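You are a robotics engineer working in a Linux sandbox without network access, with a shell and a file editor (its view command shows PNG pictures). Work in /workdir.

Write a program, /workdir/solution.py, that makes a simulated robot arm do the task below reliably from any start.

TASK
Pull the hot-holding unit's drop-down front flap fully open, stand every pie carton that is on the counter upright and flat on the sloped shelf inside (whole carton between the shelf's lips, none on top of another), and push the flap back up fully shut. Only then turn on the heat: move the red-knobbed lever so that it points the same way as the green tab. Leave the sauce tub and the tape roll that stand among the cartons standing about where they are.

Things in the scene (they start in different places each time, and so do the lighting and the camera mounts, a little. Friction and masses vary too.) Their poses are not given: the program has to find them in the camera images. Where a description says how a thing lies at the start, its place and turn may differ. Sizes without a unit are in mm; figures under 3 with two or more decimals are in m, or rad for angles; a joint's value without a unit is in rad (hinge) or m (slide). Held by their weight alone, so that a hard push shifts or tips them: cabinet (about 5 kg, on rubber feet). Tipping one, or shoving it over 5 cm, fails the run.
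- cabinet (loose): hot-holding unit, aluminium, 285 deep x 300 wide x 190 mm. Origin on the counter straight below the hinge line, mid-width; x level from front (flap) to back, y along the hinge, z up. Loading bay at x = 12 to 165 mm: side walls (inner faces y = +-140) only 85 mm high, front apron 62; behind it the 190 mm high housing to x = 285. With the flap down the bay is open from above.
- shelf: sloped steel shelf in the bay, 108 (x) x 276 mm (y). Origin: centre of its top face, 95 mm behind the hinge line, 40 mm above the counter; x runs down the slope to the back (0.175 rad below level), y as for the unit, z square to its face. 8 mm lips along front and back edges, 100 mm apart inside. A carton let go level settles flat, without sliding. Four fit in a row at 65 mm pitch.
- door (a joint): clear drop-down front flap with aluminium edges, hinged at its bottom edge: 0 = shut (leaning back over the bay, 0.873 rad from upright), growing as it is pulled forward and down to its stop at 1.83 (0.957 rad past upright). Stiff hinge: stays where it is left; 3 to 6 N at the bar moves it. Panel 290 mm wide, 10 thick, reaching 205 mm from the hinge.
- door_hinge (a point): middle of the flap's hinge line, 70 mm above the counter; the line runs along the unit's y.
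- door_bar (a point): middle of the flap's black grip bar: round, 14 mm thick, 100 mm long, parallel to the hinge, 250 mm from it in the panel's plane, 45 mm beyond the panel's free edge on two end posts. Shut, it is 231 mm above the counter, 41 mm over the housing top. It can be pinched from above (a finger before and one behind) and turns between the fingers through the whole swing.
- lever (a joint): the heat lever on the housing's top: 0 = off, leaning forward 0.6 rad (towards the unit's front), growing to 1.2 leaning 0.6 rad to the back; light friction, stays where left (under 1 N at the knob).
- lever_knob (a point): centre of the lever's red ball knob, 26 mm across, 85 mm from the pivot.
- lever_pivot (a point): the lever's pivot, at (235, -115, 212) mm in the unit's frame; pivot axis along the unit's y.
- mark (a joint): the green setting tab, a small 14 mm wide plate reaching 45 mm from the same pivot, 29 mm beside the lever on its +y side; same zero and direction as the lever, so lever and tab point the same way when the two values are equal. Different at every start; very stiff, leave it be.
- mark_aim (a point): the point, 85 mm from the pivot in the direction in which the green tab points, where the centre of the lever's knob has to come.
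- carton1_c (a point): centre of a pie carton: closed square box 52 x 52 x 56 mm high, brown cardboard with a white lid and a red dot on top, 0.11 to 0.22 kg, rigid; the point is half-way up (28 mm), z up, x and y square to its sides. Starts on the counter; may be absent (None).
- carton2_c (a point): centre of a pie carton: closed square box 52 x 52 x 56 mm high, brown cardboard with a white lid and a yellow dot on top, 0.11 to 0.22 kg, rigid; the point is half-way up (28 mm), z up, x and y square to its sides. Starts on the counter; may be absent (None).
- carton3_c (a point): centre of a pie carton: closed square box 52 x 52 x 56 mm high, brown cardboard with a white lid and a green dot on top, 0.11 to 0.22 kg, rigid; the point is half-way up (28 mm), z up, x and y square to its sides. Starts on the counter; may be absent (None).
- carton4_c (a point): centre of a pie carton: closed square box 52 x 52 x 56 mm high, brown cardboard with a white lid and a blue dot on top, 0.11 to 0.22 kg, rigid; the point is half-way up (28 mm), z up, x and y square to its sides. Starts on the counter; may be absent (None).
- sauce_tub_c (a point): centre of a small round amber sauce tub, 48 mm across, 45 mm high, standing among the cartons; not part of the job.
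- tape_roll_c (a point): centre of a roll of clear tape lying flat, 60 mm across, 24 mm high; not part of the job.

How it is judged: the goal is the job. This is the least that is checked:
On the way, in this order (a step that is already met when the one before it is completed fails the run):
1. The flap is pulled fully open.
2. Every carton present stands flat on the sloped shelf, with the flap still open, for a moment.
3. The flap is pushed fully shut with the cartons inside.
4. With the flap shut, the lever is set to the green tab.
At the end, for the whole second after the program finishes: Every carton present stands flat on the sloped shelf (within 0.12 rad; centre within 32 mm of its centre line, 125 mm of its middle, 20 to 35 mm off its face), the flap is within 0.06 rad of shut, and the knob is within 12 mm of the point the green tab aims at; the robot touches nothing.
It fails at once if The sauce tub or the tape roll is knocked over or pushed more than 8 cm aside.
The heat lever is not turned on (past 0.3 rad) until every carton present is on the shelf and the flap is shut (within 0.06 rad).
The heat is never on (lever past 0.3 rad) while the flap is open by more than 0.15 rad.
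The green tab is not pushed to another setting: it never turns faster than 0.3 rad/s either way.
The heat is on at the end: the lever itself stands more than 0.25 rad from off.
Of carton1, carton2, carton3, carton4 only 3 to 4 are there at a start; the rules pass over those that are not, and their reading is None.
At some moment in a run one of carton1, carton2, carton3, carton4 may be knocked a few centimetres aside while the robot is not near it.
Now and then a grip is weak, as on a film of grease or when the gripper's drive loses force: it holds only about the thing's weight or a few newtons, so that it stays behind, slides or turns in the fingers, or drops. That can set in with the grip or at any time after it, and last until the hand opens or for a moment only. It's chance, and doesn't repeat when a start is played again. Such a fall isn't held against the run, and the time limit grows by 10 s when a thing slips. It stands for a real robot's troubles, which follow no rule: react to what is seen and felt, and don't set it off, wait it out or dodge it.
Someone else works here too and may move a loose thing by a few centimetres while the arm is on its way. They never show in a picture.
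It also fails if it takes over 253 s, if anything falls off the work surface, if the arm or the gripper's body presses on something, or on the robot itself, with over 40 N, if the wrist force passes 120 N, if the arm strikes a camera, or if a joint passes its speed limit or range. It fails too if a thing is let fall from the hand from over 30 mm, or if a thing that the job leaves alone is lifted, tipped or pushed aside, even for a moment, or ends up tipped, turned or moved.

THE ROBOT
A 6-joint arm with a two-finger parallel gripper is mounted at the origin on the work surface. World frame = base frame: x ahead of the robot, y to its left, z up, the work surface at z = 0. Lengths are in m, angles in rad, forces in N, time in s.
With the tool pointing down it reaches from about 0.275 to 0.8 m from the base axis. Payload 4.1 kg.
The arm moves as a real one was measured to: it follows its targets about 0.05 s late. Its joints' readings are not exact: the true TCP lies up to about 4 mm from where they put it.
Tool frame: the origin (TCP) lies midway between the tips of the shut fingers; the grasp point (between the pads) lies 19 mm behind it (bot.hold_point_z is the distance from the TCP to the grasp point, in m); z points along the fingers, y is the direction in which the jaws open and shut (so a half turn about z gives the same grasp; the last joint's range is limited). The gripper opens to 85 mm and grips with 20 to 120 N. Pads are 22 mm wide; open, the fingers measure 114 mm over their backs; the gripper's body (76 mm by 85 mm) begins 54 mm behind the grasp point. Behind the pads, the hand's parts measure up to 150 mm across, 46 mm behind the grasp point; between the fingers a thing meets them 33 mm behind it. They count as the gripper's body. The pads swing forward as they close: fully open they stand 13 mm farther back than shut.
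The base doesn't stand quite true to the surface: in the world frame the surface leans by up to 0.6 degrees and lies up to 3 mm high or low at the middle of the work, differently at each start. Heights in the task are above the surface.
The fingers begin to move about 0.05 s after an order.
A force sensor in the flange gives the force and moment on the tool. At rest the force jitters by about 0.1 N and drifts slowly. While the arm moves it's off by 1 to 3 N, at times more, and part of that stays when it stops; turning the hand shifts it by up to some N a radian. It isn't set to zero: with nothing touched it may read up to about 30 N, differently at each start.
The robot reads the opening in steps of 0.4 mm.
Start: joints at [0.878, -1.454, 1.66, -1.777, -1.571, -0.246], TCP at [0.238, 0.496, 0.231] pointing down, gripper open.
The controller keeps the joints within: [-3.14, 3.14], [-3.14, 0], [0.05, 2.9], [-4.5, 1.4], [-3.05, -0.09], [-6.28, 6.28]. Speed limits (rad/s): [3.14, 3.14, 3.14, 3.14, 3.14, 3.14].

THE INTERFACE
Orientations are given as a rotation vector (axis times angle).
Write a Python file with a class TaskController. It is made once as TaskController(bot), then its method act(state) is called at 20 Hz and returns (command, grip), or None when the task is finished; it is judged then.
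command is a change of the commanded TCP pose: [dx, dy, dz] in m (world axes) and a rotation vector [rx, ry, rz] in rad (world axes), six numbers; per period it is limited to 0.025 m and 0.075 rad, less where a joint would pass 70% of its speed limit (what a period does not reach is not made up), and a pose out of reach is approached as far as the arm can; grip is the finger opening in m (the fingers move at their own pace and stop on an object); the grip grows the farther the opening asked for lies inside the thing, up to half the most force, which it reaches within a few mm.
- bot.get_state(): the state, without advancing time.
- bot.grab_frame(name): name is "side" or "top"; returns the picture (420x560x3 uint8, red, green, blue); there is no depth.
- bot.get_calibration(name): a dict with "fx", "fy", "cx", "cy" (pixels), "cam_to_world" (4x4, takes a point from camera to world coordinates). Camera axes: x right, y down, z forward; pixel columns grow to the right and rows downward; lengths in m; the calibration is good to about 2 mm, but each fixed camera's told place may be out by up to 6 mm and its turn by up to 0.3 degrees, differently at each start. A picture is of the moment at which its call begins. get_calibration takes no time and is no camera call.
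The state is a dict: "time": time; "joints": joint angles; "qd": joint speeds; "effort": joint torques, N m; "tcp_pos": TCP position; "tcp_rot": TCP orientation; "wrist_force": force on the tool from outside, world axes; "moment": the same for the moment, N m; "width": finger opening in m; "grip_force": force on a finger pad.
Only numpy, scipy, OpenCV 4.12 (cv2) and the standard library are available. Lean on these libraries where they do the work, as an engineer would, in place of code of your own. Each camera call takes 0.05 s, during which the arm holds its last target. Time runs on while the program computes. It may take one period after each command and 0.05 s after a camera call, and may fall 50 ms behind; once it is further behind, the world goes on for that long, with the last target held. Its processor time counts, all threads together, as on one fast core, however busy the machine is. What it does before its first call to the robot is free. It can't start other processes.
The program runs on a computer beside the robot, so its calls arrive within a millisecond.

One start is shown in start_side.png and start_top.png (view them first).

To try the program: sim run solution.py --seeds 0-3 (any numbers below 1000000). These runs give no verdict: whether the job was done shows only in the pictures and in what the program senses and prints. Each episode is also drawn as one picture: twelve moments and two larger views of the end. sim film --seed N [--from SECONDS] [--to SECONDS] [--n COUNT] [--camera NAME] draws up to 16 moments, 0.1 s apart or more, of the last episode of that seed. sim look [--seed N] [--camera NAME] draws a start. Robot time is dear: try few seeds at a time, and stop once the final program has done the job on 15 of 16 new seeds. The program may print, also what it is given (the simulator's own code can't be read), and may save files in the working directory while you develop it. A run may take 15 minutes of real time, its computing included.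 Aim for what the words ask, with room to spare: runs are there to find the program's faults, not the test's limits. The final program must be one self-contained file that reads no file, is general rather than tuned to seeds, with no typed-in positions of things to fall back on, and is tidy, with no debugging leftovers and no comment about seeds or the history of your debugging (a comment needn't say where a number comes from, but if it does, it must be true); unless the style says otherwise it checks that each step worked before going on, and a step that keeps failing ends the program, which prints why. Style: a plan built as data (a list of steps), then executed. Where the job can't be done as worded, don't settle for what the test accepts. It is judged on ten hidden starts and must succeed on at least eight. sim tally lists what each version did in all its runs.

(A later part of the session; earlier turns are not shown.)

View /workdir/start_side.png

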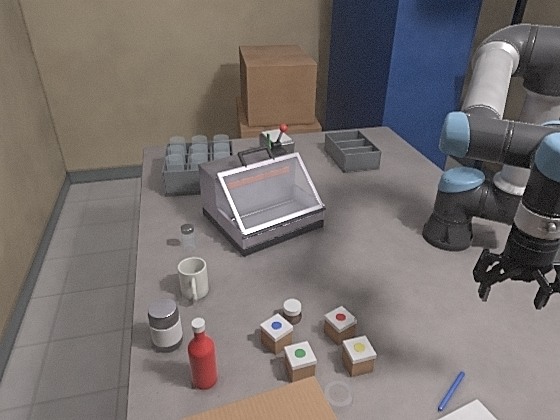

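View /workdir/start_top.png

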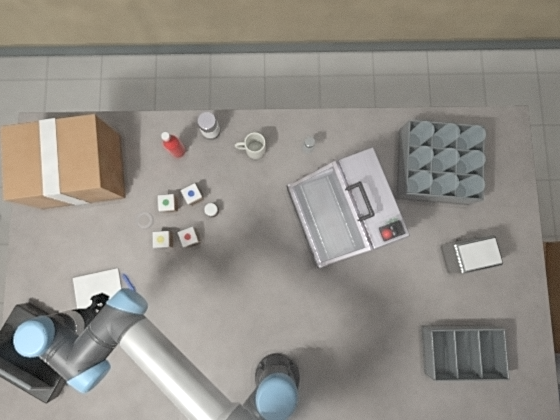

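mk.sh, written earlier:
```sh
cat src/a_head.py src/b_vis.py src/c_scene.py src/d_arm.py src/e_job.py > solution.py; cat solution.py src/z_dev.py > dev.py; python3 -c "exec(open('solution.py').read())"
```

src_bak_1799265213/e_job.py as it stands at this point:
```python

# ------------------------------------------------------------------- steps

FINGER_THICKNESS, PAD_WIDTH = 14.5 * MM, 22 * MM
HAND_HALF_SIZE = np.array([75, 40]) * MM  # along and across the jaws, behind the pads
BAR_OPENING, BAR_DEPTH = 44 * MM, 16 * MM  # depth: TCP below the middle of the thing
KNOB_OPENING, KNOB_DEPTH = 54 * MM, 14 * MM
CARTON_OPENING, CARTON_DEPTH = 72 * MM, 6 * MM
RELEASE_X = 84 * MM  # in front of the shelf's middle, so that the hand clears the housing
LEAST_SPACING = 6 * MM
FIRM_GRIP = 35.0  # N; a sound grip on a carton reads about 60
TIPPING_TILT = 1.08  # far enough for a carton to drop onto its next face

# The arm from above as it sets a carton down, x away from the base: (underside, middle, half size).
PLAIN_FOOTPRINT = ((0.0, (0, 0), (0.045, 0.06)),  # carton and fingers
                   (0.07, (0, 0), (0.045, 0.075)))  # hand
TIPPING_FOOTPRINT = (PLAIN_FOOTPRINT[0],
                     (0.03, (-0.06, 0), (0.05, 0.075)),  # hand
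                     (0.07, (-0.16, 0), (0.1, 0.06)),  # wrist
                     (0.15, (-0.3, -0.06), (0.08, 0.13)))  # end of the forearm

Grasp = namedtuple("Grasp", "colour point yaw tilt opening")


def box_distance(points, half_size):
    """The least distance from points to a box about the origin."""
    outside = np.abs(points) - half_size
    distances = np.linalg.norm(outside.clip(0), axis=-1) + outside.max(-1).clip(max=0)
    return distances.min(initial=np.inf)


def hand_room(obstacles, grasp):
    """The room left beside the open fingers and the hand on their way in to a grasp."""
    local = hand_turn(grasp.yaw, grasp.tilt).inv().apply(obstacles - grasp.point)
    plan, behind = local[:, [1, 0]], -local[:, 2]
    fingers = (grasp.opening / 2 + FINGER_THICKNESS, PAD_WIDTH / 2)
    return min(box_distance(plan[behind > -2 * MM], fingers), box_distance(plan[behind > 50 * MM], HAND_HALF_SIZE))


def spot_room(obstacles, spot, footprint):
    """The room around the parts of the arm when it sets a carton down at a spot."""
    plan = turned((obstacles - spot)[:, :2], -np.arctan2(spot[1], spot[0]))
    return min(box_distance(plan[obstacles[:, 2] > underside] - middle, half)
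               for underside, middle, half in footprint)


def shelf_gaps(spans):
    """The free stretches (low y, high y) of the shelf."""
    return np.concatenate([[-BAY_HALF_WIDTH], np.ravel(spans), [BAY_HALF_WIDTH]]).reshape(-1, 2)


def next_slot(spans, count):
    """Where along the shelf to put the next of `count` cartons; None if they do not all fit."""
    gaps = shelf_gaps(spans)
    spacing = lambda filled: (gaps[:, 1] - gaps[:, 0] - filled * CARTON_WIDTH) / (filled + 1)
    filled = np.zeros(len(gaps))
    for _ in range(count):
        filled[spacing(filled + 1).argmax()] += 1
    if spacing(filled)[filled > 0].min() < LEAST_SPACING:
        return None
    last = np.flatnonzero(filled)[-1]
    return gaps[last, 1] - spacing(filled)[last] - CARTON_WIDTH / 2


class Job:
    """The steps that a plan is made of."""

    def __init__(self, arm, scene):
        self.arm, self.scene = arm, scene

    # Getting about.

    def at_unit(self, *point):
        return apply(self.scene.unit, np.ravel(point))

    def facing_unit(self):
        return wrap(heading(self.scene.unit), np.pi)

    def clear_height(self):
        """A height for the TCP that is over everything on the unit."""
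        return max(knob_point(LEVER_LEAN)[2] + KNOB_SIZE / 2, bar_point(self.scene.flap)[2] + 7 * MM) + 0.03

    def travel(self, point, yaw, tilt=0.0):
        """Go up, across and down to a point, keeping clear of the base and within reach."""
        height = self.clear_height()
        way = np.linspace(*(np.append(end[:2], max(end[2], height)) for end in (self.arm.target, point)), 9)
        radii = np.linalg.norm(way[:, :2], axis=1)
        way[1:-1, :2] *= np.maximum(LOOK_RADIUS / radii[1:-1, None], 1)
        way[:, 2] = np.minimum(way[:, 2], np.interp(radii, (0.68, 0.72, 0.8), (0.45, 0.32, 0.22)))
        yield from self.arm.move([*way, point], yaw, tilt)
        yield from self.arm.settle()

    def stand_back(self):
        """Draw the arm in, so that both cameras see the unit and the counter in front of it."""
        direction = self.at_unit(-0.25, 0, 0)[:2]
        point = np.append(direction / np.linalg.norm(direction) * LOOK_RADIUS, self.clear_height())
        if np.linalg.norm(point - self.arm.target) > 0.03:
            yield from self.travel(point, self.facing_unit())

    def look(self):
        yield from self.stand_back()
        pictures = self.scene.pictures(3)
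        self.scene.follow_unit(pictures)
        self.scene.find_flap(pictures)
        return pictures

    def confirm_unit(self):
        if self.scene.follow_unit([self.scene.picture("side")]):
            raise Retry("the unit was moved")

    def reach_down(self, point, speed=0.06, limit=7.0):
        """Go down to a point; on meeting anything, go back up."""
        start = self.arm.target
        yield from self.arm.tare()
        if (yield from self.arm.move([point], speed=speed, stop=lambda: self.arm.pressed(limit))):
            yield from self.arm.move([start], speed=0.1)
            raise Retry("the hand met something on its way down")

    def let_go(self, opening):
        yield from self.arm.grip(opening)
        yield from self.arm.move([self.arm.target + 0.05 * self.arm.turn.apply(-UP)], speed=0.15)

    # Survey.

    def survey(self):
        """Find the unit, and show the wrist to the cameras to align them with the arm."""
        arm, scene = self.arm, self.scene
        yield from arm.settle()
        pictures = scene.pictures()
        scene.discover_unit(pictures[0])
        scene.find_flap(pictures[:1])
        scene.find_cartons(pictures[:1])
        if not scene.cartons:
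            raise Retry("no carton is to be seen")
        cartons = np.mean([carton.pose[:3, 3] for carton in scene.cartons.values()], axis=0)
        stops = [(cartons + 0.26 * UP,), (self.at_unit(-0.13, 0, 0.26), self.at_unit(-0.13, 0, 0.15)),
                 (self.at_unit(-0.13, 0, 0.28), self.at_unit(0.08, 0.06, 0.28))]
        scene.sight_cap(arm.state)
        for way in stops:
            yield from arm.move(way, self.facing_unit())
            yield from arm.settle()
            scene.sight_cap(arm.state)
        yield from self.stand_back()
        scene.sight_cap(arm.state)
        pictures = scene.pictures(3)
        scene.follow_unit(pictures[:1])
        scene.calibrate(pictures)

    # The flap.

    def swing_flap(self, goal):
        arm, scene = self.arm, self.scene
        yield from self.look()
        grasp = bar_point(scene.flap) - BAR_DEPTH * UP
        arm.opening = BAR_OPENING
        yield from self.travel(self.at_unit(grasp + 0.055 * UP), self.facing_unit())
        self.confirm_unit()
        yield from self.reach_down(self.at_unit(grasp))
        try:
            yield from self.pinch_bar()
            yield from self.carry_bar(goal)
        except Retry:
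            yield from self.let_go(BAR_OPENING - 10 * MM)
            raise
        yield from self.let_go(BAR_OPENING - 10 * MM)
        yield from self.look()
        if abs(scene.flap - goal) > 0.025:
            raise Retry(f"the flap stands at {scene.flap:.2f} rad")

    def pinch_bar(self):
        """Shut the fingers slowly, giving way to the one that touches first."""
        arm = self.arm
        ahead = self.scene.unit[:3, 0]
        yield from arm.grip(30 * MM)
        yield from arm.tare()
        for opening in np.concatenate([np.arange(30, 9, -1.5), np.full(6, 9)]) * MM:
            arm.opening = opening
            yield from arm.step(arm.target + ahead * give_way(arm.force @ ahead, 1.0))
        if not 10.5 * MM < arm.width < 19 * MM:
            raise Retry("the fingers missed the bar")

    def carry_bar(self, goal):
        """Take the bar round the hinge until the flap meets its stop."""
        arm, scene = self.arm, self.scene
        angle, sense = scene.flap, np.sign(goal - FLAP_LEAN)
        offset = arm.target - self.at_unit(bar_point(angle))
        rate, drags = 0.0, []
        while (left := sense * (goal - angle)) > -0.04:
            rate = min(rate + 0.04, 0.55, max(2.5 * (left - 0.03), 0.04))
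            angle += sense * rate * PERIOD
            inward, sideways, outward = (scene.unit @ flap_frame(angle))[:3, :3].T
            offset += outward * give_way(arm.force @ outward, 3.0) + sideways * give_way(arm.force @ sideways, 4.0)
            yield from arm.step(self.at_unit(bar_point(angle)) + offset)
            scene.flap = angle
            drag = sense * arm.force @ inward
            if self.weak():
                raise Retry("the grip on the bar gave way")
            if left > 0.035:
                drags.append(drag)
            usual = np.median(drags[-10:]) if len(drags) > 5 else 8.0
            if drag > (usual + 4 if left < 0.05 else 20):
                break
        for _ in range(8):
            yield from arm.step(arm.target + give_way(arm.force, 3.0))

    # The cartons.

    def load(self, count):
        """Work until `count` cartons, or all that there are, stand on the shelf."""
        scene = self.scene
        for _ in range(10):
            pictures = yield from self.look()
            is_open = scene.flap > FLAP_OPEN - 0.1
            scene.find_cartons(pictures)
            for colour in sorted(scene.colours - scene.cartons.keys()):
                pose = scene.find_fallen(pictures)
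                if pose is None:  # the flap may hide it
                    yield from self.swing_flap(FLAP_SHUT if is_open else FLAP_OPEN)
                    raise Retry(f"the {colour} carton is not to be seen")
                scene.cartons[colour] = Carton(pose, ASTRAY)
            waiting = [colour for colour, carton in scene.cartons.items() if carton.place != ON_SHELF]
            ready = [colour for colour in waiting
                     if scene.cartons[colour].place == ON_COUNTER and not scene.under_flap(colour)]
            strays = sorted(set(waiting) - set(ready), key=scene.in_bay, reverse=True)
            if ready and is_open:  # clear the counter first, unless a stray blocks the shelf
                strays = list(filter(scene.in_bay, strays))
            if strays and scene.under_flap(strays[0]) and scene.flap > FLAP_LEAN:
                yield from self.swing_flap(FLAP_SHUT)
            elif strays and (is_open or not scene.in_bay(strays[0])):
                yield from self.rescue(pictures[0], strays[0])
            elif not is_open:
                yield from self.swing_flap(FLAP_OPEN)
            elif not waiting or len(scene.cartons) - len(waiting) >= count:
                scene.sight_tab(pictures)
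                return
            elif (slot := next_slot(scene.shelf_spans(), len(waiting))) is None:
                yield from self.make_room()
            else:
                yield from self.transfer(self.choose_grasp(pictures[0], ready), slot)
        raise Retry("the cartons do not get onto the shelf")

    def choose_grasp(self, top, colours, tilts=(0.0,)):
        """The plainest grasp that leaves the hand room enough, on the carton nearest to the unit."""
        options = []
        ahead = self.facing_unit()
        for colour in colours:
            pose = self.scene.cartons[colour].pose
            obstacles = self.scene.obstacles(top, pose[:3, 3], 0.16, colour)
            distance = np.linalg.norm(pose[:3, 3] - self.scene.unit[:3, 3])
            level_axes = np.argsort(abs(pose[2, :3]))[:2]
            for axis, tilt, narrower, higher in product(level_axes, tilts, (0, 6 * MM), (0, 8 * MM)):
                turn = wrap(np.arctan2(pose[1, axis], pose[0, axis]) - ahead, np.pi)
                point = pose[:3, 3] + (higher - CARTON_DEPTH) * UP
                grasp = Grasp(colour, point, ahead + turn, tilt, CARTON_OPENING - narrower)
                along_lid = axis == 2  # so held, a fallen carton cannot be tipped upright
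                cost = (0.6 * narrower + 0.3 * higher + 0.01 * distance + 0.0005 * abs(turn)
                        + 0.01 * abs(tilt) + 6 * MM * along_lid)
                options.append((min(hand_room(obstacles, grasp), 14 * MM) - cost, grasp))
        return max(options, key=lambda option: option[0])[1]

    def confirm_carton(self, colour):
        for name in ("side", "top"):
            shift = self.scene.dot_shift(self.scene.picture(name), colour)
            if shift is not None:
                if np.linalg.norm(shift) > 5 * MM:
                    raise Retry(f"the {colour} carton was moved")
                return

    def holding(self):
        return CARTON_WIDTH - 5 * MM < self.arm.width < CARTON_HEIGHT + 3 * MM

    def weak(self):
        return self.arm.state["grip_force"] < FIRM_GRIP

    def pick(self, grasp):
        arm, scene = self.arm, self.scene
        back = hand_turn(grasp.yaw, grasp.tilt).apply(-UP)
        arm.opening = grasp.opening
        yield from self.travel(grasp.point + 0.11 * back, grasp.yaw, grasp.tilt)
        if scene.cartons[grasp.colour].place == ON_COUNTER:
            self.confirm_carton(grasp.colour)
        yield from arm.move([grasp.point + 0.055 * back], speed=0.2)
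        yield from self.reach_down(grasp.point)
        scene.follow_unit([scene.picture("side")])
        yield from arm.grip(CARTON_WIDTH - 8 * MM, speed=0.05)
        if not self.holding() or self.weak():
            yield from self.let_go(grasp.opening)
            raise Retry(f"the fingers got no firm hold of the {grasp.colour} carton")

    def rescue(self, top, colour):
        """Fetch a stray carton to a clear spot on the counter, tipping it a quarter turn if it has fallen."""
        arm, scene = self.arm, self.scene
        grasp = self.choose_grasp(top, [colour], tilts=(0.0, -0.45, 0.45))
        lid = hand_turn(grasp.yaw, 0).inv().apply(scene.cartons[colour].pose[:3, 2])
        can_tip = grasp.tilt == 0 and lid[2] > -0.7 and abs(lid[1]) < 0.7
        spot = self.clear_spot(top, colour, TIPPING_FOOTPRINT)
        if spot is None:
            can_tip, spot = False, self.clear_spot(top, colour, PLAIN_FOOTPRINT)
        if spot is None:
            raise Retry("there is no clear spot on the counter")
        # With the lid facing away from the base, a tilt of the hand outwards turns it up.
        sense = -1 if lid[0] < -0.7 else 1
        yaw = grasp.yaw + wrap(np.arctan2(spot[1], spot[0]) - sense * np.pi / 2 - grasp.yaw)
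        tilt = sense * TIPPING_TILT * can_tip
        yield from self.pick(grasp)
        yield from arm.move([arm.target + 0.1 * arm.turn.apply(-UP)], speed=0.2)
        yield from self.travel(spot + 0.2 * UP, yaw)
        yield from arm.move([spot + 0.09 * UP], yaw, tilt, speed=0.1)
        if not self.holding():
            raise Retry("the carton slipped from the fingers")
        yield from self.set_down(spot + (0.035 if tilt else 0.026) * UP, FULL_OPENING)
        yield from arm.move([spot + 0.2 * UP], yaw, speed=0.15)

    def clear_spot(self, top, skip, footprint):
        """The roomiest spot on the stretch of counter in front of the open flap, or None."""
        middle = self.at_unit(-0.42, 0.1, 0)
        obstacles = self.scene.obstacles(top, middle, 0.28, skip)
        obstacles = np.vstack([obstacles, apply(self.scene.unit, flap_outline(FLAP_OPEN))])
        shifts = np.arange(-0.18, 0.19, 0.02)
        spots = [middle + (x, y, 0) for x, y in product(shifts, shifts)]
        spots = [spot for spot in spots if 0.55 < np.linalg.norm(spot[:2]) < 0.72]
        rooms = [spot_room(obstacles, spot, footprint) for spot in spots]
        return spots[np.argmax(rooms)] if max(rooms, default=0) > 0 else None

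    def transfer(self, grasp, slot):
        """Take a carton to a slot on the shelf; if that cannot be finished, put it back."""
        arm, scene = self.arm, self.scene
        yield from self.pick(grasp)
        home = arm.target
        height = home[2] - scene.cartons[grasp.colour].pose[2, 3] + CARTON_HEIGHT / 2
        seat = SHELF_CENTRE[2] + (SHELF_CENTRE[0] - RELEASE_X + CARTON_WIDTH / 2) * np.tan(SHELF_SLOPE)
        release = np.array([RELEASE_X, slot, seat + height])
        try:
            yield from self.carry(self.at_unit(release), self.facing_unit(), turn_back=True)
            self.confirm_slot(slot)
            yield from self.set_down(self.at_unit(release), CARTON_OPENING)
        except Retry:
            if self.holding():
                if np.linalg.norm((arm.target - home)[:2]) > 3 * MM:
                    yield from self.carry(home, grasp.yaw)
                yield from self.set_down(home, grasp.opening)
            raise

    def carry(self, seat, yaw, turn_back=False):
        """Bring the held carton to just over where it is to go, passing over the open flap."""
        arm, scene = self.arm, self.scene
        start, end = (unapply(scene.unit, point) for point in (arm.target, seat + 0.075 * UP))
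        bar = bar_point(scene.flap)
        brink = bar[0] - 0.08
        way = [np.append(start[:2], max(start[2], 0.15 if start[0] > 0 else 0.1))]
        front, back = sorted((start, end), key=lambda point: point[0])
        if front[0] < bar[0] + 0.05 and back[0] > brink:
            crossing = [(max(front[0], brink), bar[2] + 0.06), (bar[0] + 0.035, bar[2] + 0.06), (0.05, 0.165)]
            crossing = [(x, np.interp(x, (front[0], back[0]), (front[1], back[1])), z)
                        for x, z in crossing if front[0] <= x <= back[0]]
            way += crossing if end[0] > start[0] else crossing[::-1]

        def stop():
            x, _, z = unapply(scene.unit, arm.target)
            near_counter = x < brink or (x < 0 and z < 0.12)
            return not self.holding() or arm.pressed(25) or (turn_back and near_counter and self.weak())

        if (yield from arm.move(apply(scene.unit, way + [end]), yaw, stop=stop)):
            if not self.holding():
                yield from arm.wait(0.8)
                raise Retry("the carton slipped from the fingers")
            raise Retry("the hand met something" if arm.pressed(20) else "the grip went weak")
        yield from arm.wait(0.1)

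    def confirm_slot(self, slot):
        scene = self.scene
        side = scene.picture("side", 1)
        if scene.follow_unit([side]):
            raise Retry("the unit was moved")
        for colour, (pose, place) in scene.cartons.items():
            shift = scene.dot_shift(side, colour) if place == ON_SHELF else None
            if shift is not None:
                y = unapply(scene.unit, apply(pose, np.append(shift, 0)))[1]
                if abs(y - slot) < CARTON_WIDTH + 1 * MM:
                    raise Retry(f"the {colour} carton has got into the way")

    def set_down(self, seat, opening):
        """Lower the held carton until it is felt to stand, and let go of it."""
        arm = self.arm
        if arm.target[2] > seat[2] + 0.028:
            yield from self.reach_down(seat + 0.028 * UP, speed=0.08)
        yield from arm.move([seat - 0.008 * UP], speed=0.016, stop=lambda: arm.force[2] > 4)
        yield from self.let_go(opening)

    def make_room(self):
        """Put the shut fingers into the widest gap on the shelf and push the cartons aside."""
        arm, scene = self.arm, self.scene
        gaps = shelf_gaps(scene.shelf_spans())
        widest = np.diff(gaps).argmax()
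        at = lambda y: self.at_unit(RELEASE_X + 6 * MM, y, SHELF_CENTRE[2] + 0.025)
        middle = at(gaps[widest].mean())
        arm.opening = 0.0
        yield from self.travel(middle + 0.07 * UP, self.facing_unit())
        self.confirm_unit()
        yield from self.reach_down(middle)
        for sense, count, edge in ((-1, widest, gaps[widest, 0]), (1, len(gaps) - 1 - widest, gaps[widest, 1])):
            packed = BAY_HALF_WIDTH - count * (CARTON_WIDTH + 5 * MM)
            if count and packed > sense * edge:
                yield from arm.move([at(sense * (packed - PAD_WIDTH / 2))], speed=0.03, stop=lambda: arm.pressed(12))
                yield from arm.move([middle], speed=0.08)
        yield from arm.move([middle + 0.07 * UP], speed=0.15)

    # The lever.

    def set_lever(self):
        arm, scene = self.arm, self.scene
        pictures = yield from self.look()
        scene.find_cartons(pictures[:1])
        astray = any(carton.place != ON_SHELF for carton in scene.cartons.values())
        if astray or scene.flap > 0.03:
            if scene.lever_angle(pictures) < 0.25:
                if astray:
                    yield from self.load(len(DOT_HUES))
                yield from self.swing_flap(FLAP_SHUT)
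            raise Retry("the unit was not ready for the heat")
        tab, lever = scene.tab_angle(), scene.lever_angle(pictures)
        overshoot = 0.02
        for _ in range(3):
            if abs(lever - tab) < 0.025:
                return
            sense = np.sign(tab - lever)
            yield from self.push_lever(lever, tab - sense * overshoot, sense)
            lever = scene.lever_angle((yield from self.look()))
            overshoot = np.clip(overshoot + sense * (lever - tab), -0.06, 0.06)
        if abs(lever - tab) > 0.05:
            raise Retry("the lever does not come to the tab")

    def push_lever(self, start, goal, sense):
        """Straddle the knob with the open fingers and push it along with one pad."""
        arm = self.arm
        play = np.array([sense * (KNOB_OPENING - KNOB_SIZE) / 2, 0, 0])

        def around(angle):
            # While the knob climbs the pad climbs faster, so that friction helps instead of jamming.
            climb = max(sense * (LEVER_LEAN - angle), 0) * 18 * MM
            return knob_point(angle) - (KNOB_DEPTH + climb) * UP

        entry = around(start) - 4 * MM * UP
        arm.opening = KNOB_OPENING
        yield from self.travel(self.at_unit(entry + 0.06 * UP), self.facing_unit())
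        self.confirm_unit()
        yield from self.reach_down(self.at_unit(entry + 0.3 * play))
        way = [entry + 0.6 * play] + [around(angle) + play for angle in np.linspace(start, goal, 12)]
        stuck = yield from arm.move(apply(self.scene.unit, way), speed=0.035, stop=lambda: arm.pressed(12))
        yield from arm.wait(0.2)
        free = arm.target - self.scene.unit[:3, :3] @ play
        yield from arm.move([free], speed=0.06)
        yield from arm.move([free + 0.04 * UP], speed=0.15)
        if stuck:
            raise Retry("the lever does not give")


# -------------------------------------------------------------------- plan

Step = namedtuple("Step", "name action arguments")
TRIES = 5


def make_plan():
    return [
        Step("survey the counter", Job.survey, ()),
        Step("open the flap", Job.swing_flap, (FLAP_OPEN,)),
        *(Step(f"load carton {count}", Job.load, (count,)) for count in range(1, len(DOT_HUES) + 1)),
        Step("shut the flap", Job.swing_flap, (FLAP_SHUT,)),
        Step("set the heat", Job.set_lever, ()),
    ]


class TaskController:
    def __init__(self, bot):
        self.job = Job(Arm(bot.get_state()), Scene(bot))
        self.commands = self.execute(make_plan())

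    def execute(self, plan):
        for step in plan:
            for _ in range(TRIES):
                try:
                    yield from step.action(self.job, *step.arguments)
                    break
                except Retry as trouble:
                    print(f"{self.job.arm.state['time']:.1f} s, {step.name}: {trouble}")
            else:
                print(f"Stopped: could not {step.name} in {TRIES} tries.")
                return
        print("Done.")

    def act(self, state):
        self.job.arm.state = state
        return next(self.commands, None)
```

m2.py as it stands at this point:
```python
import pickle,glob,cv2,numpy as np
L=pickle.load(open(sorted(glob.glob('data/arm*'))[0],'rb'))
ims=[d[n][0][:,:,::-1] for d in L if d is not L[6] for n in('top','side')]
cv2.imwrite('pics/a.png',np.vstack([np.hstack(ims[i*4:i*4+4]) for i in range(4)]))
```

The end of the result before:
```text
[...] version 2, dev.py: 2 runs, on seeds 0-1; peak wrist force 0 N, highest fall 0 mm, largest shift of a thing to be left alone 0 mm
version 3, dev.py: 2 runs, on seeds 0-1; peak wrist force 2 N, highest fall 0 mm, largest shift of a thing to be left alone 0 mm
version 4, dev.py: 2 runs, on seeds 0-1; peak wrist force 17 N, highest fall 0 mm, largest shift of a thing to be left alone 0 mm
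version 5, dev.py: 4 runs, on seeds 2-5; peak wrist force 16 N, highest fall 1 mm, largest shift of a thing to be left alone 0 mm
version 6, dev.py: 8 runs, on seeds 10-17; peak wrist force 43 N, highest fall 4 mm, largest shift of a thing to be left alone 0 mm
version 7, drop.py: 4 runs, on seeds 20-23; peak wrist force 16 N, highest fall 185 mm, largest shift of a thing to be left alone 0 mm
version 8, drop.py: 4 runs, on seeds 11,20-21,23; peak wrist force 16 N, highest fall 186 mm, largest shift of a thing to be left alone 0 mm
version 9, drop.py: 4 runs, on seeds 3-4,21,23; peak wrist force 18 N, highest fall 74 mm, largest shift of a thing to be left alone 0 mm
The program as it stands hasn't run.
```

```bash
cd /workdir && sim run drop.py --seeds 21,23 2>&1 | tail -100
```

```text
seed 21: ran (159.24 s, 5.49 s of it while the program computed)
  peaks (forces smoothed over 0.04 s; joint_speed as a share of its limit): {'wrist_N': 18.18, 'joint_speed': 0.62}; upsets: ['carton1 knocked at 37.6 s']
  printed:
    id 42856
    0.2 b(542,309,-0.09) g(632,276,0.27) r(474,223,-0.52)
    7.7 flap 0.067 [ 0.4895 -0.1286 -1.3294]
    21.4 flap 1.835 [ 0.4914 -0.1303 -1.3301]
    21.4 b(536,299,-0.09) g(625,267,0.27) r(467,213,-0.52)
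    34.7 b(536,299,-0.09) g(625,267,0.27) rS(-10,83,-0.01)
    41.5 DROP at [-0.266  0.179  0.271]
    42.7 s, load carton 2: the carton slipped from the fingers
    44.1 b(536,299,-0.09) rS(23,114,0.00)
      fallen (array([-0.061,  0.052,  0.028]), array([0., 0., 1.]))
    57.9 bS(-10,20,-0.01) rS(23,114,0.00)
      fallen (array([-0.06 ,  0.052,  0.028]), array([0., 0., 1.]))
    71.5 flap 0.000 [ 0.4914 -0.1303 -1.3301]
    71.5 bS(-10,20,-0.01) rS(23,114,-0.00)
      fallen (array([-0.065,  0.055,  0.026]), array([-0.31, -0.95,  0.  ]))
      spot [0.38842725 0.40144777 0.00038706]
    90.1 bS(-10,20,-0.01) rS(23,114,0.00)
      fallen (array([-0.533,  0.012,  0.026]), array([ 0.64,  0.77, -0.  ]))
      spot [0.38842725 0.40144777 0.00038706]
    107.3 bS(-10,20,-0.01) g(366,382,-0.78) rS(23,114,-0.00)
    120.4 flap 1.835 [ 0.4914 -0.1303 -1.3301]
    120.4 bS(-10,20,-0.00) g(366,382,-0.78) rS(23,114,0.00)
    134.5 bS(-10,20,-0.00) gS(-9,-72,-0.01) rS(23,114,0.00)
    148.2 flap 0.000 [ 0.4914 -0.1303 -1.3301]
    148.2 bS(-10,20,-0.01) gS(-9,-72,-0.02) rS(23,114,0.00)
    tab 0.935 [0.934 0.93  0.936 0.942]
    148.2 lever 0.160
    157.5 lever 0.956
    Done.
seed 23: ran (147.84 s, 3.84 s of it while the program computed)
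  peaks (forces smoothed over 0.04 s; joint_speed as a share of its limit): {'wrist_N': 15.71, 'joint_speed': 0.38}; upsets: ['carton1 was moved 27 mm at 1.5 s', 'carton4 knocked at 30.6 s']
  printed:
    id 40289
    0.2 b(475,239,0.07) r(440,393,-0.16) y(578,364,-0.31)
    7.5 flap 0.063 [ 0.5051 -0.0826 -1.3301]
    7.5 flap 0.052 [ 0.5031 -0.0823 -1.3252]
    20.8 flap 1.826 [ 0.5031 -0.0823 -1.3252]
    20.8 b(473,241,0.08) r(459,411,-0.15) y(575,366,-0.31)
    27.9 DROP at [-0.321  0.049  0.032]
    28.1 s, load carton 1: the grip went weak
    30.0 b(473,242,0.07) r(459,411,-0.15) y(575,366,-0.31)
      32.4 hidden blue side
      32.4 hidden blue top
    36.1 s, load carton 1: the fingers got no firm hold of the blue carton
    38.0 b(429,178,0.06) r(459,411,-0.15) y(575,366,-0.31)
    51.5 b(429,178,0.06) r(459,411,-0.15) yS(-12,84,0.01)
    65.4 b(429,178,0.06) rS(-12,2,-0.01) yS(-12,84,0.01)
    78.7 flap 0.006 [ 0.5031 -0.0823 -1.3252]
    78.7 b(429,178,0.06) rS(-11,2,-0.01) yS(-12,84,-0.00)
      spot [0.45794353 0.52937506 0.0014142 ]
    95.3 b(457,531,-0.72) rS(-11,2,-0.01) yS(-12,84,-0.00)
    108.7 flap 1.833 [ 0.5031 -0.0823 -1.3252]
    108.7 b(457,531,-0.72) rS(-12,2,-0.01) yS(-12,84,0.01)
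    123.5 bS(-11,-82,-0.01) rS(-12,2,-0.01) yS(-12,84,0.01)
    137.3 flap 0.006 [ 0.5031 -0.0823 -1.3252]
    137.3 bS(-11,-82,-0.01) rS(-11,2,-0.01) yS(-12,84,0.00)
    tab 0.729 [0.725 0.72  0.733 0.736]
    137.3 lever 0.068
    146.1 lever 0.716
    Done.
seed 21 drawn, picture: /workdir/pics/film_56_21.png
seed 23 drawn, picture: /workdir/pics/film_56_23.png
2 run
```

```bash
cd /workdir && python3 - <<'EOF'
p="src/e_job.py"
s=open(p).read()
a="""            if abs(lever - tab) < 0.025:
                return
"""
assert s.count(a)==1
s=s.replace(a,a.replace("return","break"))
a="""            raise Retry("the lever does not come to the tab")
"""
s=s.replace(a,a+"""        print(f"Seen on the shelf: {', '.join(sorted(scene.cartons))}.",
              f"Flap at {scene.flap:.3f}, lever at {lever:.3f}, tab at {tab:.3f} rad.")
""")
open(p,"w").write(s)
EOF
sh mk.sh; cat t9.py; ls data | head -80; sim --help 2>&1 | head -30
```

```text
import pickle,glob,sys
exec(open('solution.py').read())
class Bot:
    def __init__(s,cal): s.cal=cal
    def get_calibration(s,n): return s.cal[n]
def load(R,l):
    sc=Scene(Bot(R['cal']))
    for c,p in zip(sc.cameras,l['cams']): c.pose=p
    sc.ground=l['ground']; sc.unit_place=l['place']; sc.flap=l['flap']
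    return sc,[Picture(c,[r]) for c,r in zip(sc.cameras,l['rgb'])]
if __name__=='__main__':
  for f in sorted(glob.glob('data/run_*')):
    R=pickle.load(open(f,'rb')); out=[]; lt=-9
    for l in R['looks'][1:16]:
        if l['t']-lt<2: continue
        lt=l['t']; sc,P=load(R,l); sc.find_cartons(P[:1]); a=sc.cartons; sc.find_cartons(P[1:]); b=sc.cartons
        o=''
        for k in DOT_HUES:
            if k in a and k in b: o+=(k[0].upper() if a[k].place==ON_SHELF else k[0]) if np.linalg.norm(a[k].pose[:3,3]-b[k].pose[:3,3])<.007 else '!%s%s'%(a[k].pose[:2,3].round(3),b[k].pose[:2,3].round(3))
            elif k in a: o+='t'
            elif k in b: o+='s%s'%b[k].pose[:2,3].round(2)
            else: o+='-'
        out.append(o)
    print(f[9:-4],*out)
arm_39597.pkl
arm_40262.pkl
drop
old
run_38662.pkl
run_38990.pkl
run_39384.pkl
run_39395.pkl
run_39472.pkl
run_39509.pkl
run_39573.pkl
run_39602.pkl
run_39785.pkl
run_40289.pkl
run_40927.pkl
run_40988.pkl
run_41996.pkl
run_42699.pkl
run_42856.pkl
run_43087.pkl
s0.pkl
s1.pkl
s10.pkl
s11.pkl
s12.pkl
s13.pkl
s14.pkl
s15.pkl
s16.pkl
s17.pkl
s18.pkl
s19.pkl
s2.pkl
s20.pkl
s21.pkl
s22.pkl
s23.pkl
s3.pkl
s4.pkl
s5.pkl
s6.pkl
s7.pkl
s8.pkl
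s9.pkl
usage: sim [-h] {run,look,film,tally} ...

positional arguments:
  {run,look,film,tally}

options:
  -h, --help            show this help message and exit
```

```bash
cd /workdir && cat > t13.py <<'EOF'
from t9 import *
rows=[]
def gates(view,colour,xy0):
    for contrast, xy, _ in find_spots(view, DOT_HUES[colour], DOT_RADIUS):
        if np.linalg.norm(xy-xy0)>.004: continue
        lid, dot = circle(19 * MM), circle(5 * MM, 8)
        lid_tint, dot_tint = (view.around(view.chroma, xy, ring) for ring in (lid, dot))
        lid_light, dot_light = (view.around(view.light, xy, ring) for ring in (lid, dot))
        white = typical(lid_tint); tint = dot_tint.mean() - white
        return (contrast, abs(white)/.15, abs(wrap(np.angle(tint) - DOT_HUES[colour]))/.35, np.percentile(abs(lid_tint - white), 75)/(0.01 + 0.2 * abs(tint)), np.ptp(np.percentile(lid_light, [20, 80]))/min(0.15 + 3 * contrast, 0.7), np.median(lid_light)-dot_light.mean(), np.exp(np.median(lid_light)))
np.set_printoptions(precision=2,suppress=True,linewidth=200)
for f in sorted(glob.glob('data/run_*')):
    R=pickle.load(open(f,'rb')); lt=-9
    for l in R['looks'][1:16]:
        if l['t']-lt<2 or l['flap']<1.7: continue
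        lt=l['t']; sc,P=load(R,l); sc.find_cartons(P[:1])
        for k,c in sc.cartons.items():
            fl=sc.unit@SHELF if c.place==ON_SHELF else sc.ground
            xy=unapply(fl,c.pose[:3,3])[:2]
            v=PlanView(P[0],fl@rigid(CARTON_HEIGHT*UP),xy-.08,xy+.08)
            g=gates(v,k,xy)
            if g: rows.append((c.place==ON_SHELF,list(DOT_HUES).index(k),int(f[9:-4]))+g)
r=np.array(rows,float)
for pl in (0,1):
  for k in range(4):
    q=r[(r[:,0]==pl)&(r[:,1]==k)][:,3:]
    print(pl,list(DOT_HUES)[k],len(q),'min',q.min(0),'max',q.max(0))
EOF
python3 t13.py
```

```text
0 red 39 min [  0.2    0.2    0.     0.02   0.01   0.21 201.32] max [  0.45   0.53   0.06   0.07   0.09   0.65 245.66]
0 yellow 44 min [  0.19   0.23   0.     0.03   0.01   0.09 204.3 ] max [  0.25   0.51   0.51   0.09   0.02   0.19 245.33]
0 green 41 min [  0.13   0.14   0.04   0.03   0.01   0.29 183.37] max [  0.23   0.42   0.29   0.06   0.11   0.59 248.51]
0 blue 45 min [  0.24   0.02   0.     0.02   0.01   0.36 199.82] max [  0.41   0.17   0.12   0.07   0.16   0.61 256.07]
1 red 39 min [  0.3    0.19   0.     0.03   0.01   0.37 194.33] max [  0.46   0.49   0.03   0.08   0.04   0.64 253.49]
1 yellow 23 min [  0.16   0.22   0.03   0.07   0.01   0.07 201.37] max [  0.25   0.49   0.48   0.14   0.09   0.18 248.75]
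1 green 38 min [  0.08   0.13   0.06   0.04   0.01   0.25 186.5 ] max [  0.24   0.41   0.34   0.12   0.45   0.55 254.88]
1 blue 33 min [  0.26   0.07   0.     0.03   0.01   0.39 175.09] max [  0.39   0.19   0.13   0.07   0.06   0.63 255.41]
```

```bash
cd /workdir && md5sum solution.py && sim run solution.py --seeds 100-103 2>&1 | tail -60
```

```text
7035d3563db8697e6571330a5bf2bdf6  solution.py
seed 100: ran (88.04 s, 2.84 s of it while the program computed)
  peaks (forces smoothed over 0.04 s; joint_speed as a share of its limit): {'wrist_N': 15.66, 'joint_speed': 0.4}; upsets: ['carton4 knocked at 7.3 s']
  printed:
    Seen on the shelf: blue, red, yellow. Flap at 0.000, lever at 0.844, tab at 0.851 rad.
    Done.
seed 101: ran (100.7 s, 2.7 s of it while the program computed)
  peaks (forces smoothed over 0.04 s; joint_speed as a share of its limit): {'wrist_N': 16.39, 'joint_speed': 0.39}; upsets: ['carton1 knocked at 27.4 s']
  printed:
    Seen on the shelf: blue, green, red, yellow. Flap at 0.003, lever at 1.072, tab at 1.083 rad.
    Done.
seed 102: ran (99.92 s, 2.52 s of it while the program computed)
  peaks (forces smoothed over 0.04 s; joint_speed as a share of its limit): {'wrist_N': 16.17, 'joint_speed': 0.39}; upsets: ['carton3 knocked at 9.7 s', 'carton1 was moved 26 mm at 22.8 s']
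  printed:
    Seen on the shelf: blue, green, red, yellow. Flap at 0.000, lever at 0.880, tab at 0.896 rad.
    Done.
seed 103: ran (86.01 s, 2.21 s of it while the program computed)
  peaks (forces smoothed over 0.04 s; joint_speed as a share of its limit): {'wrist_N': 16.83, 'joint_speed': 0.37}; upsets: ['carton3 knocked at 21.0 s', 'carton1 was moved 18 mm at 23.3 s']
  printed:
    Seen on the shelf: blue, green, red. Flap at 0.000, lever at 0.416, tab at 0.439 rad.
    Done.
seed 100 drawn, picture: /workdir/pics/film_60_100.png
seed 101 drawn, picture: /workdir/pics/film_60_101.png
seed 102 drawn, picture: /workdir/pics/film_60_102.png
seed 103 drawn, picture: /workdir/pics/film_60_103.png
4 run
```

View /workdir/pics/film_60_100.png

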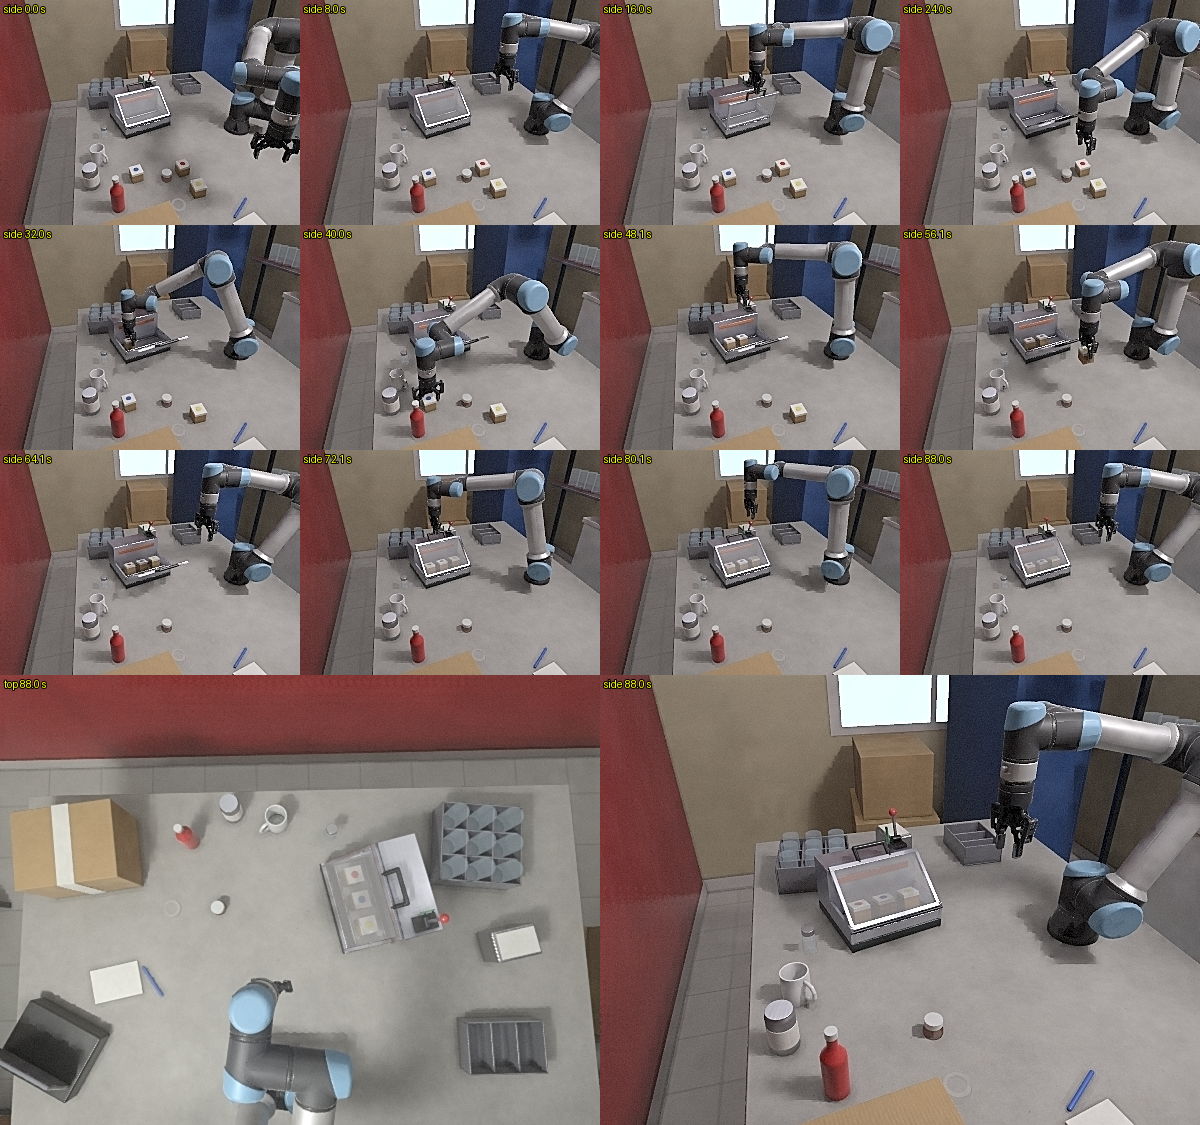

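```bash
cd /workdir && cat > ends.py <<'EOF'
import cv2,sys,glob,numpy as np
rows=[]
for s in sys.argv[1:]:
    f=sorted(glob.glob(f'pics/film_*_{s}.png'),key=lambda p:int(p.split('_')[1]))[-1]
    im=cv2.imread(f); end=im[675:]; first=cv2.resize(im[:225,:300],(600,450))
    r=np.hstack([first,end]); cv2.putText(r,s,(250,25),0,.9,(0,255,255),2); rows.append(r)
cv2.imwrite('pics/a.png',np.vstack(rows))
EOF
python3 ends.py 101 102 103; sim run solution.py --seeds 104-107 2>&1 | tail -60
```

View /workdir/pics/a.png

```text
seed 104: ran (106.88 s, 2.23 s of it while the program computed)
  peaks (forces smoothed over 0.04 s; joint_speed as a share of its limit): {'wrist_N': 15.52, 'joint_speed': 0.38}; upsets: ['carton1 knocked at 26.2 s']
  printed:
    Seen on the shelf: blue, green, red, yellow. Flap at 0.000, lever at 0.732, tab at 0.729 rad.
    Done.
seed 105: ran (140.12 s, 3.52 s of it while the program computed)
  peaks (forces smoothed over 0.04 s; joint_speed as a share of its limit): {'wrist_N': 15.68, 'joint_speed': 0.45}; upsets: ['cabinet was moved 29 mm at 3.5 s', 'carton3 knocked at 26.6 s']
  printed:
    98.6 s, load carton 3: the fingers got no firm hold of the yellow carton
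    Seen on the shelf: blue, green, yellow. Flap at 0.000, lever at 0.980, tab at 0.976 rad.
    Done.
seed 106: ran (132.17 s, 2.92 s of it while the program computed)
  peaks (forces smoothed over 0.04 s; joint_speed as a share of its limit): {'wrist_N': 15.49, 'joint_speed': 0.38}; upsets: ['carton1 knocked at 40.6 s']
  printed:
    Seen on the shelf: blue, red, yellow. Flap at 0.000, lever at 0.676, tab at 0.690 rad.
    Done.
seed 107: ran (94.14 s, 2.49 s of it while the program computed)
  peaks (forces smoothed over 0.04 s; joint_speed as a share of its limit): {'wrist_N': 16.3, 'joint_speed': 0.41}; upsets: ['carton3 knocked at 47.4 s']
  printed:
    40.1 s, load carton 2: the fingers got no firm hold of the red carton
    Seen on the shelf: blue, green, red. Flap at -0.019, lever at 0.740, tab at 0.742 rad.
    Done.
seed 104 drawn, picture: /workdir/pics/film_64_104.png
seed 105 drawn, picture: /workdir/pics/film_64_105.png
seed 106 drawn, picture: /workdir/pics/film_64_106.png
seed 107 drawn, picture: /workdir/pics/film_64_107.png
4 run
```

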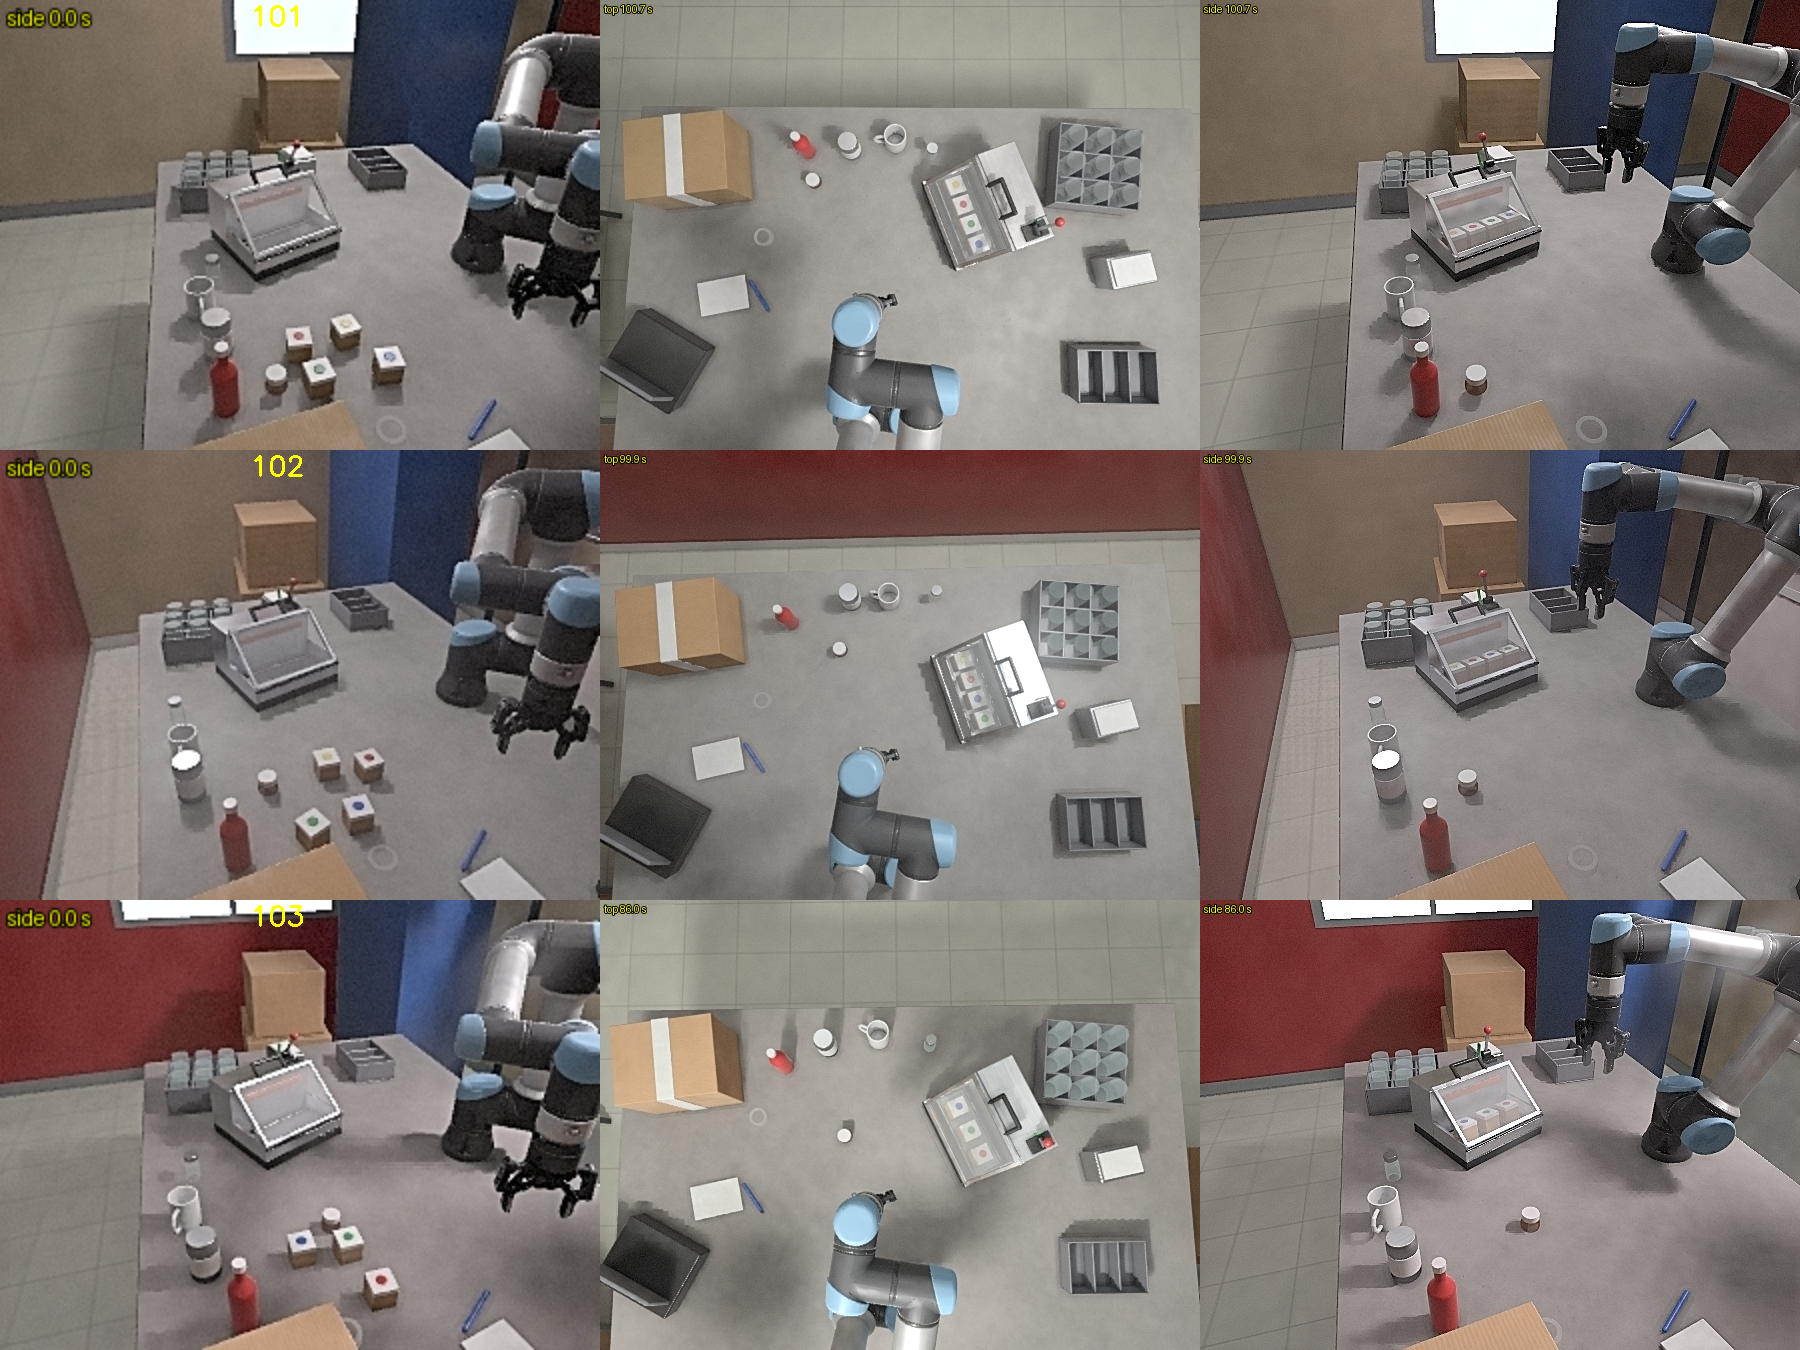

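View /workdir/pics/film_64_105.png

View /workdir/pics/film_64_106.png

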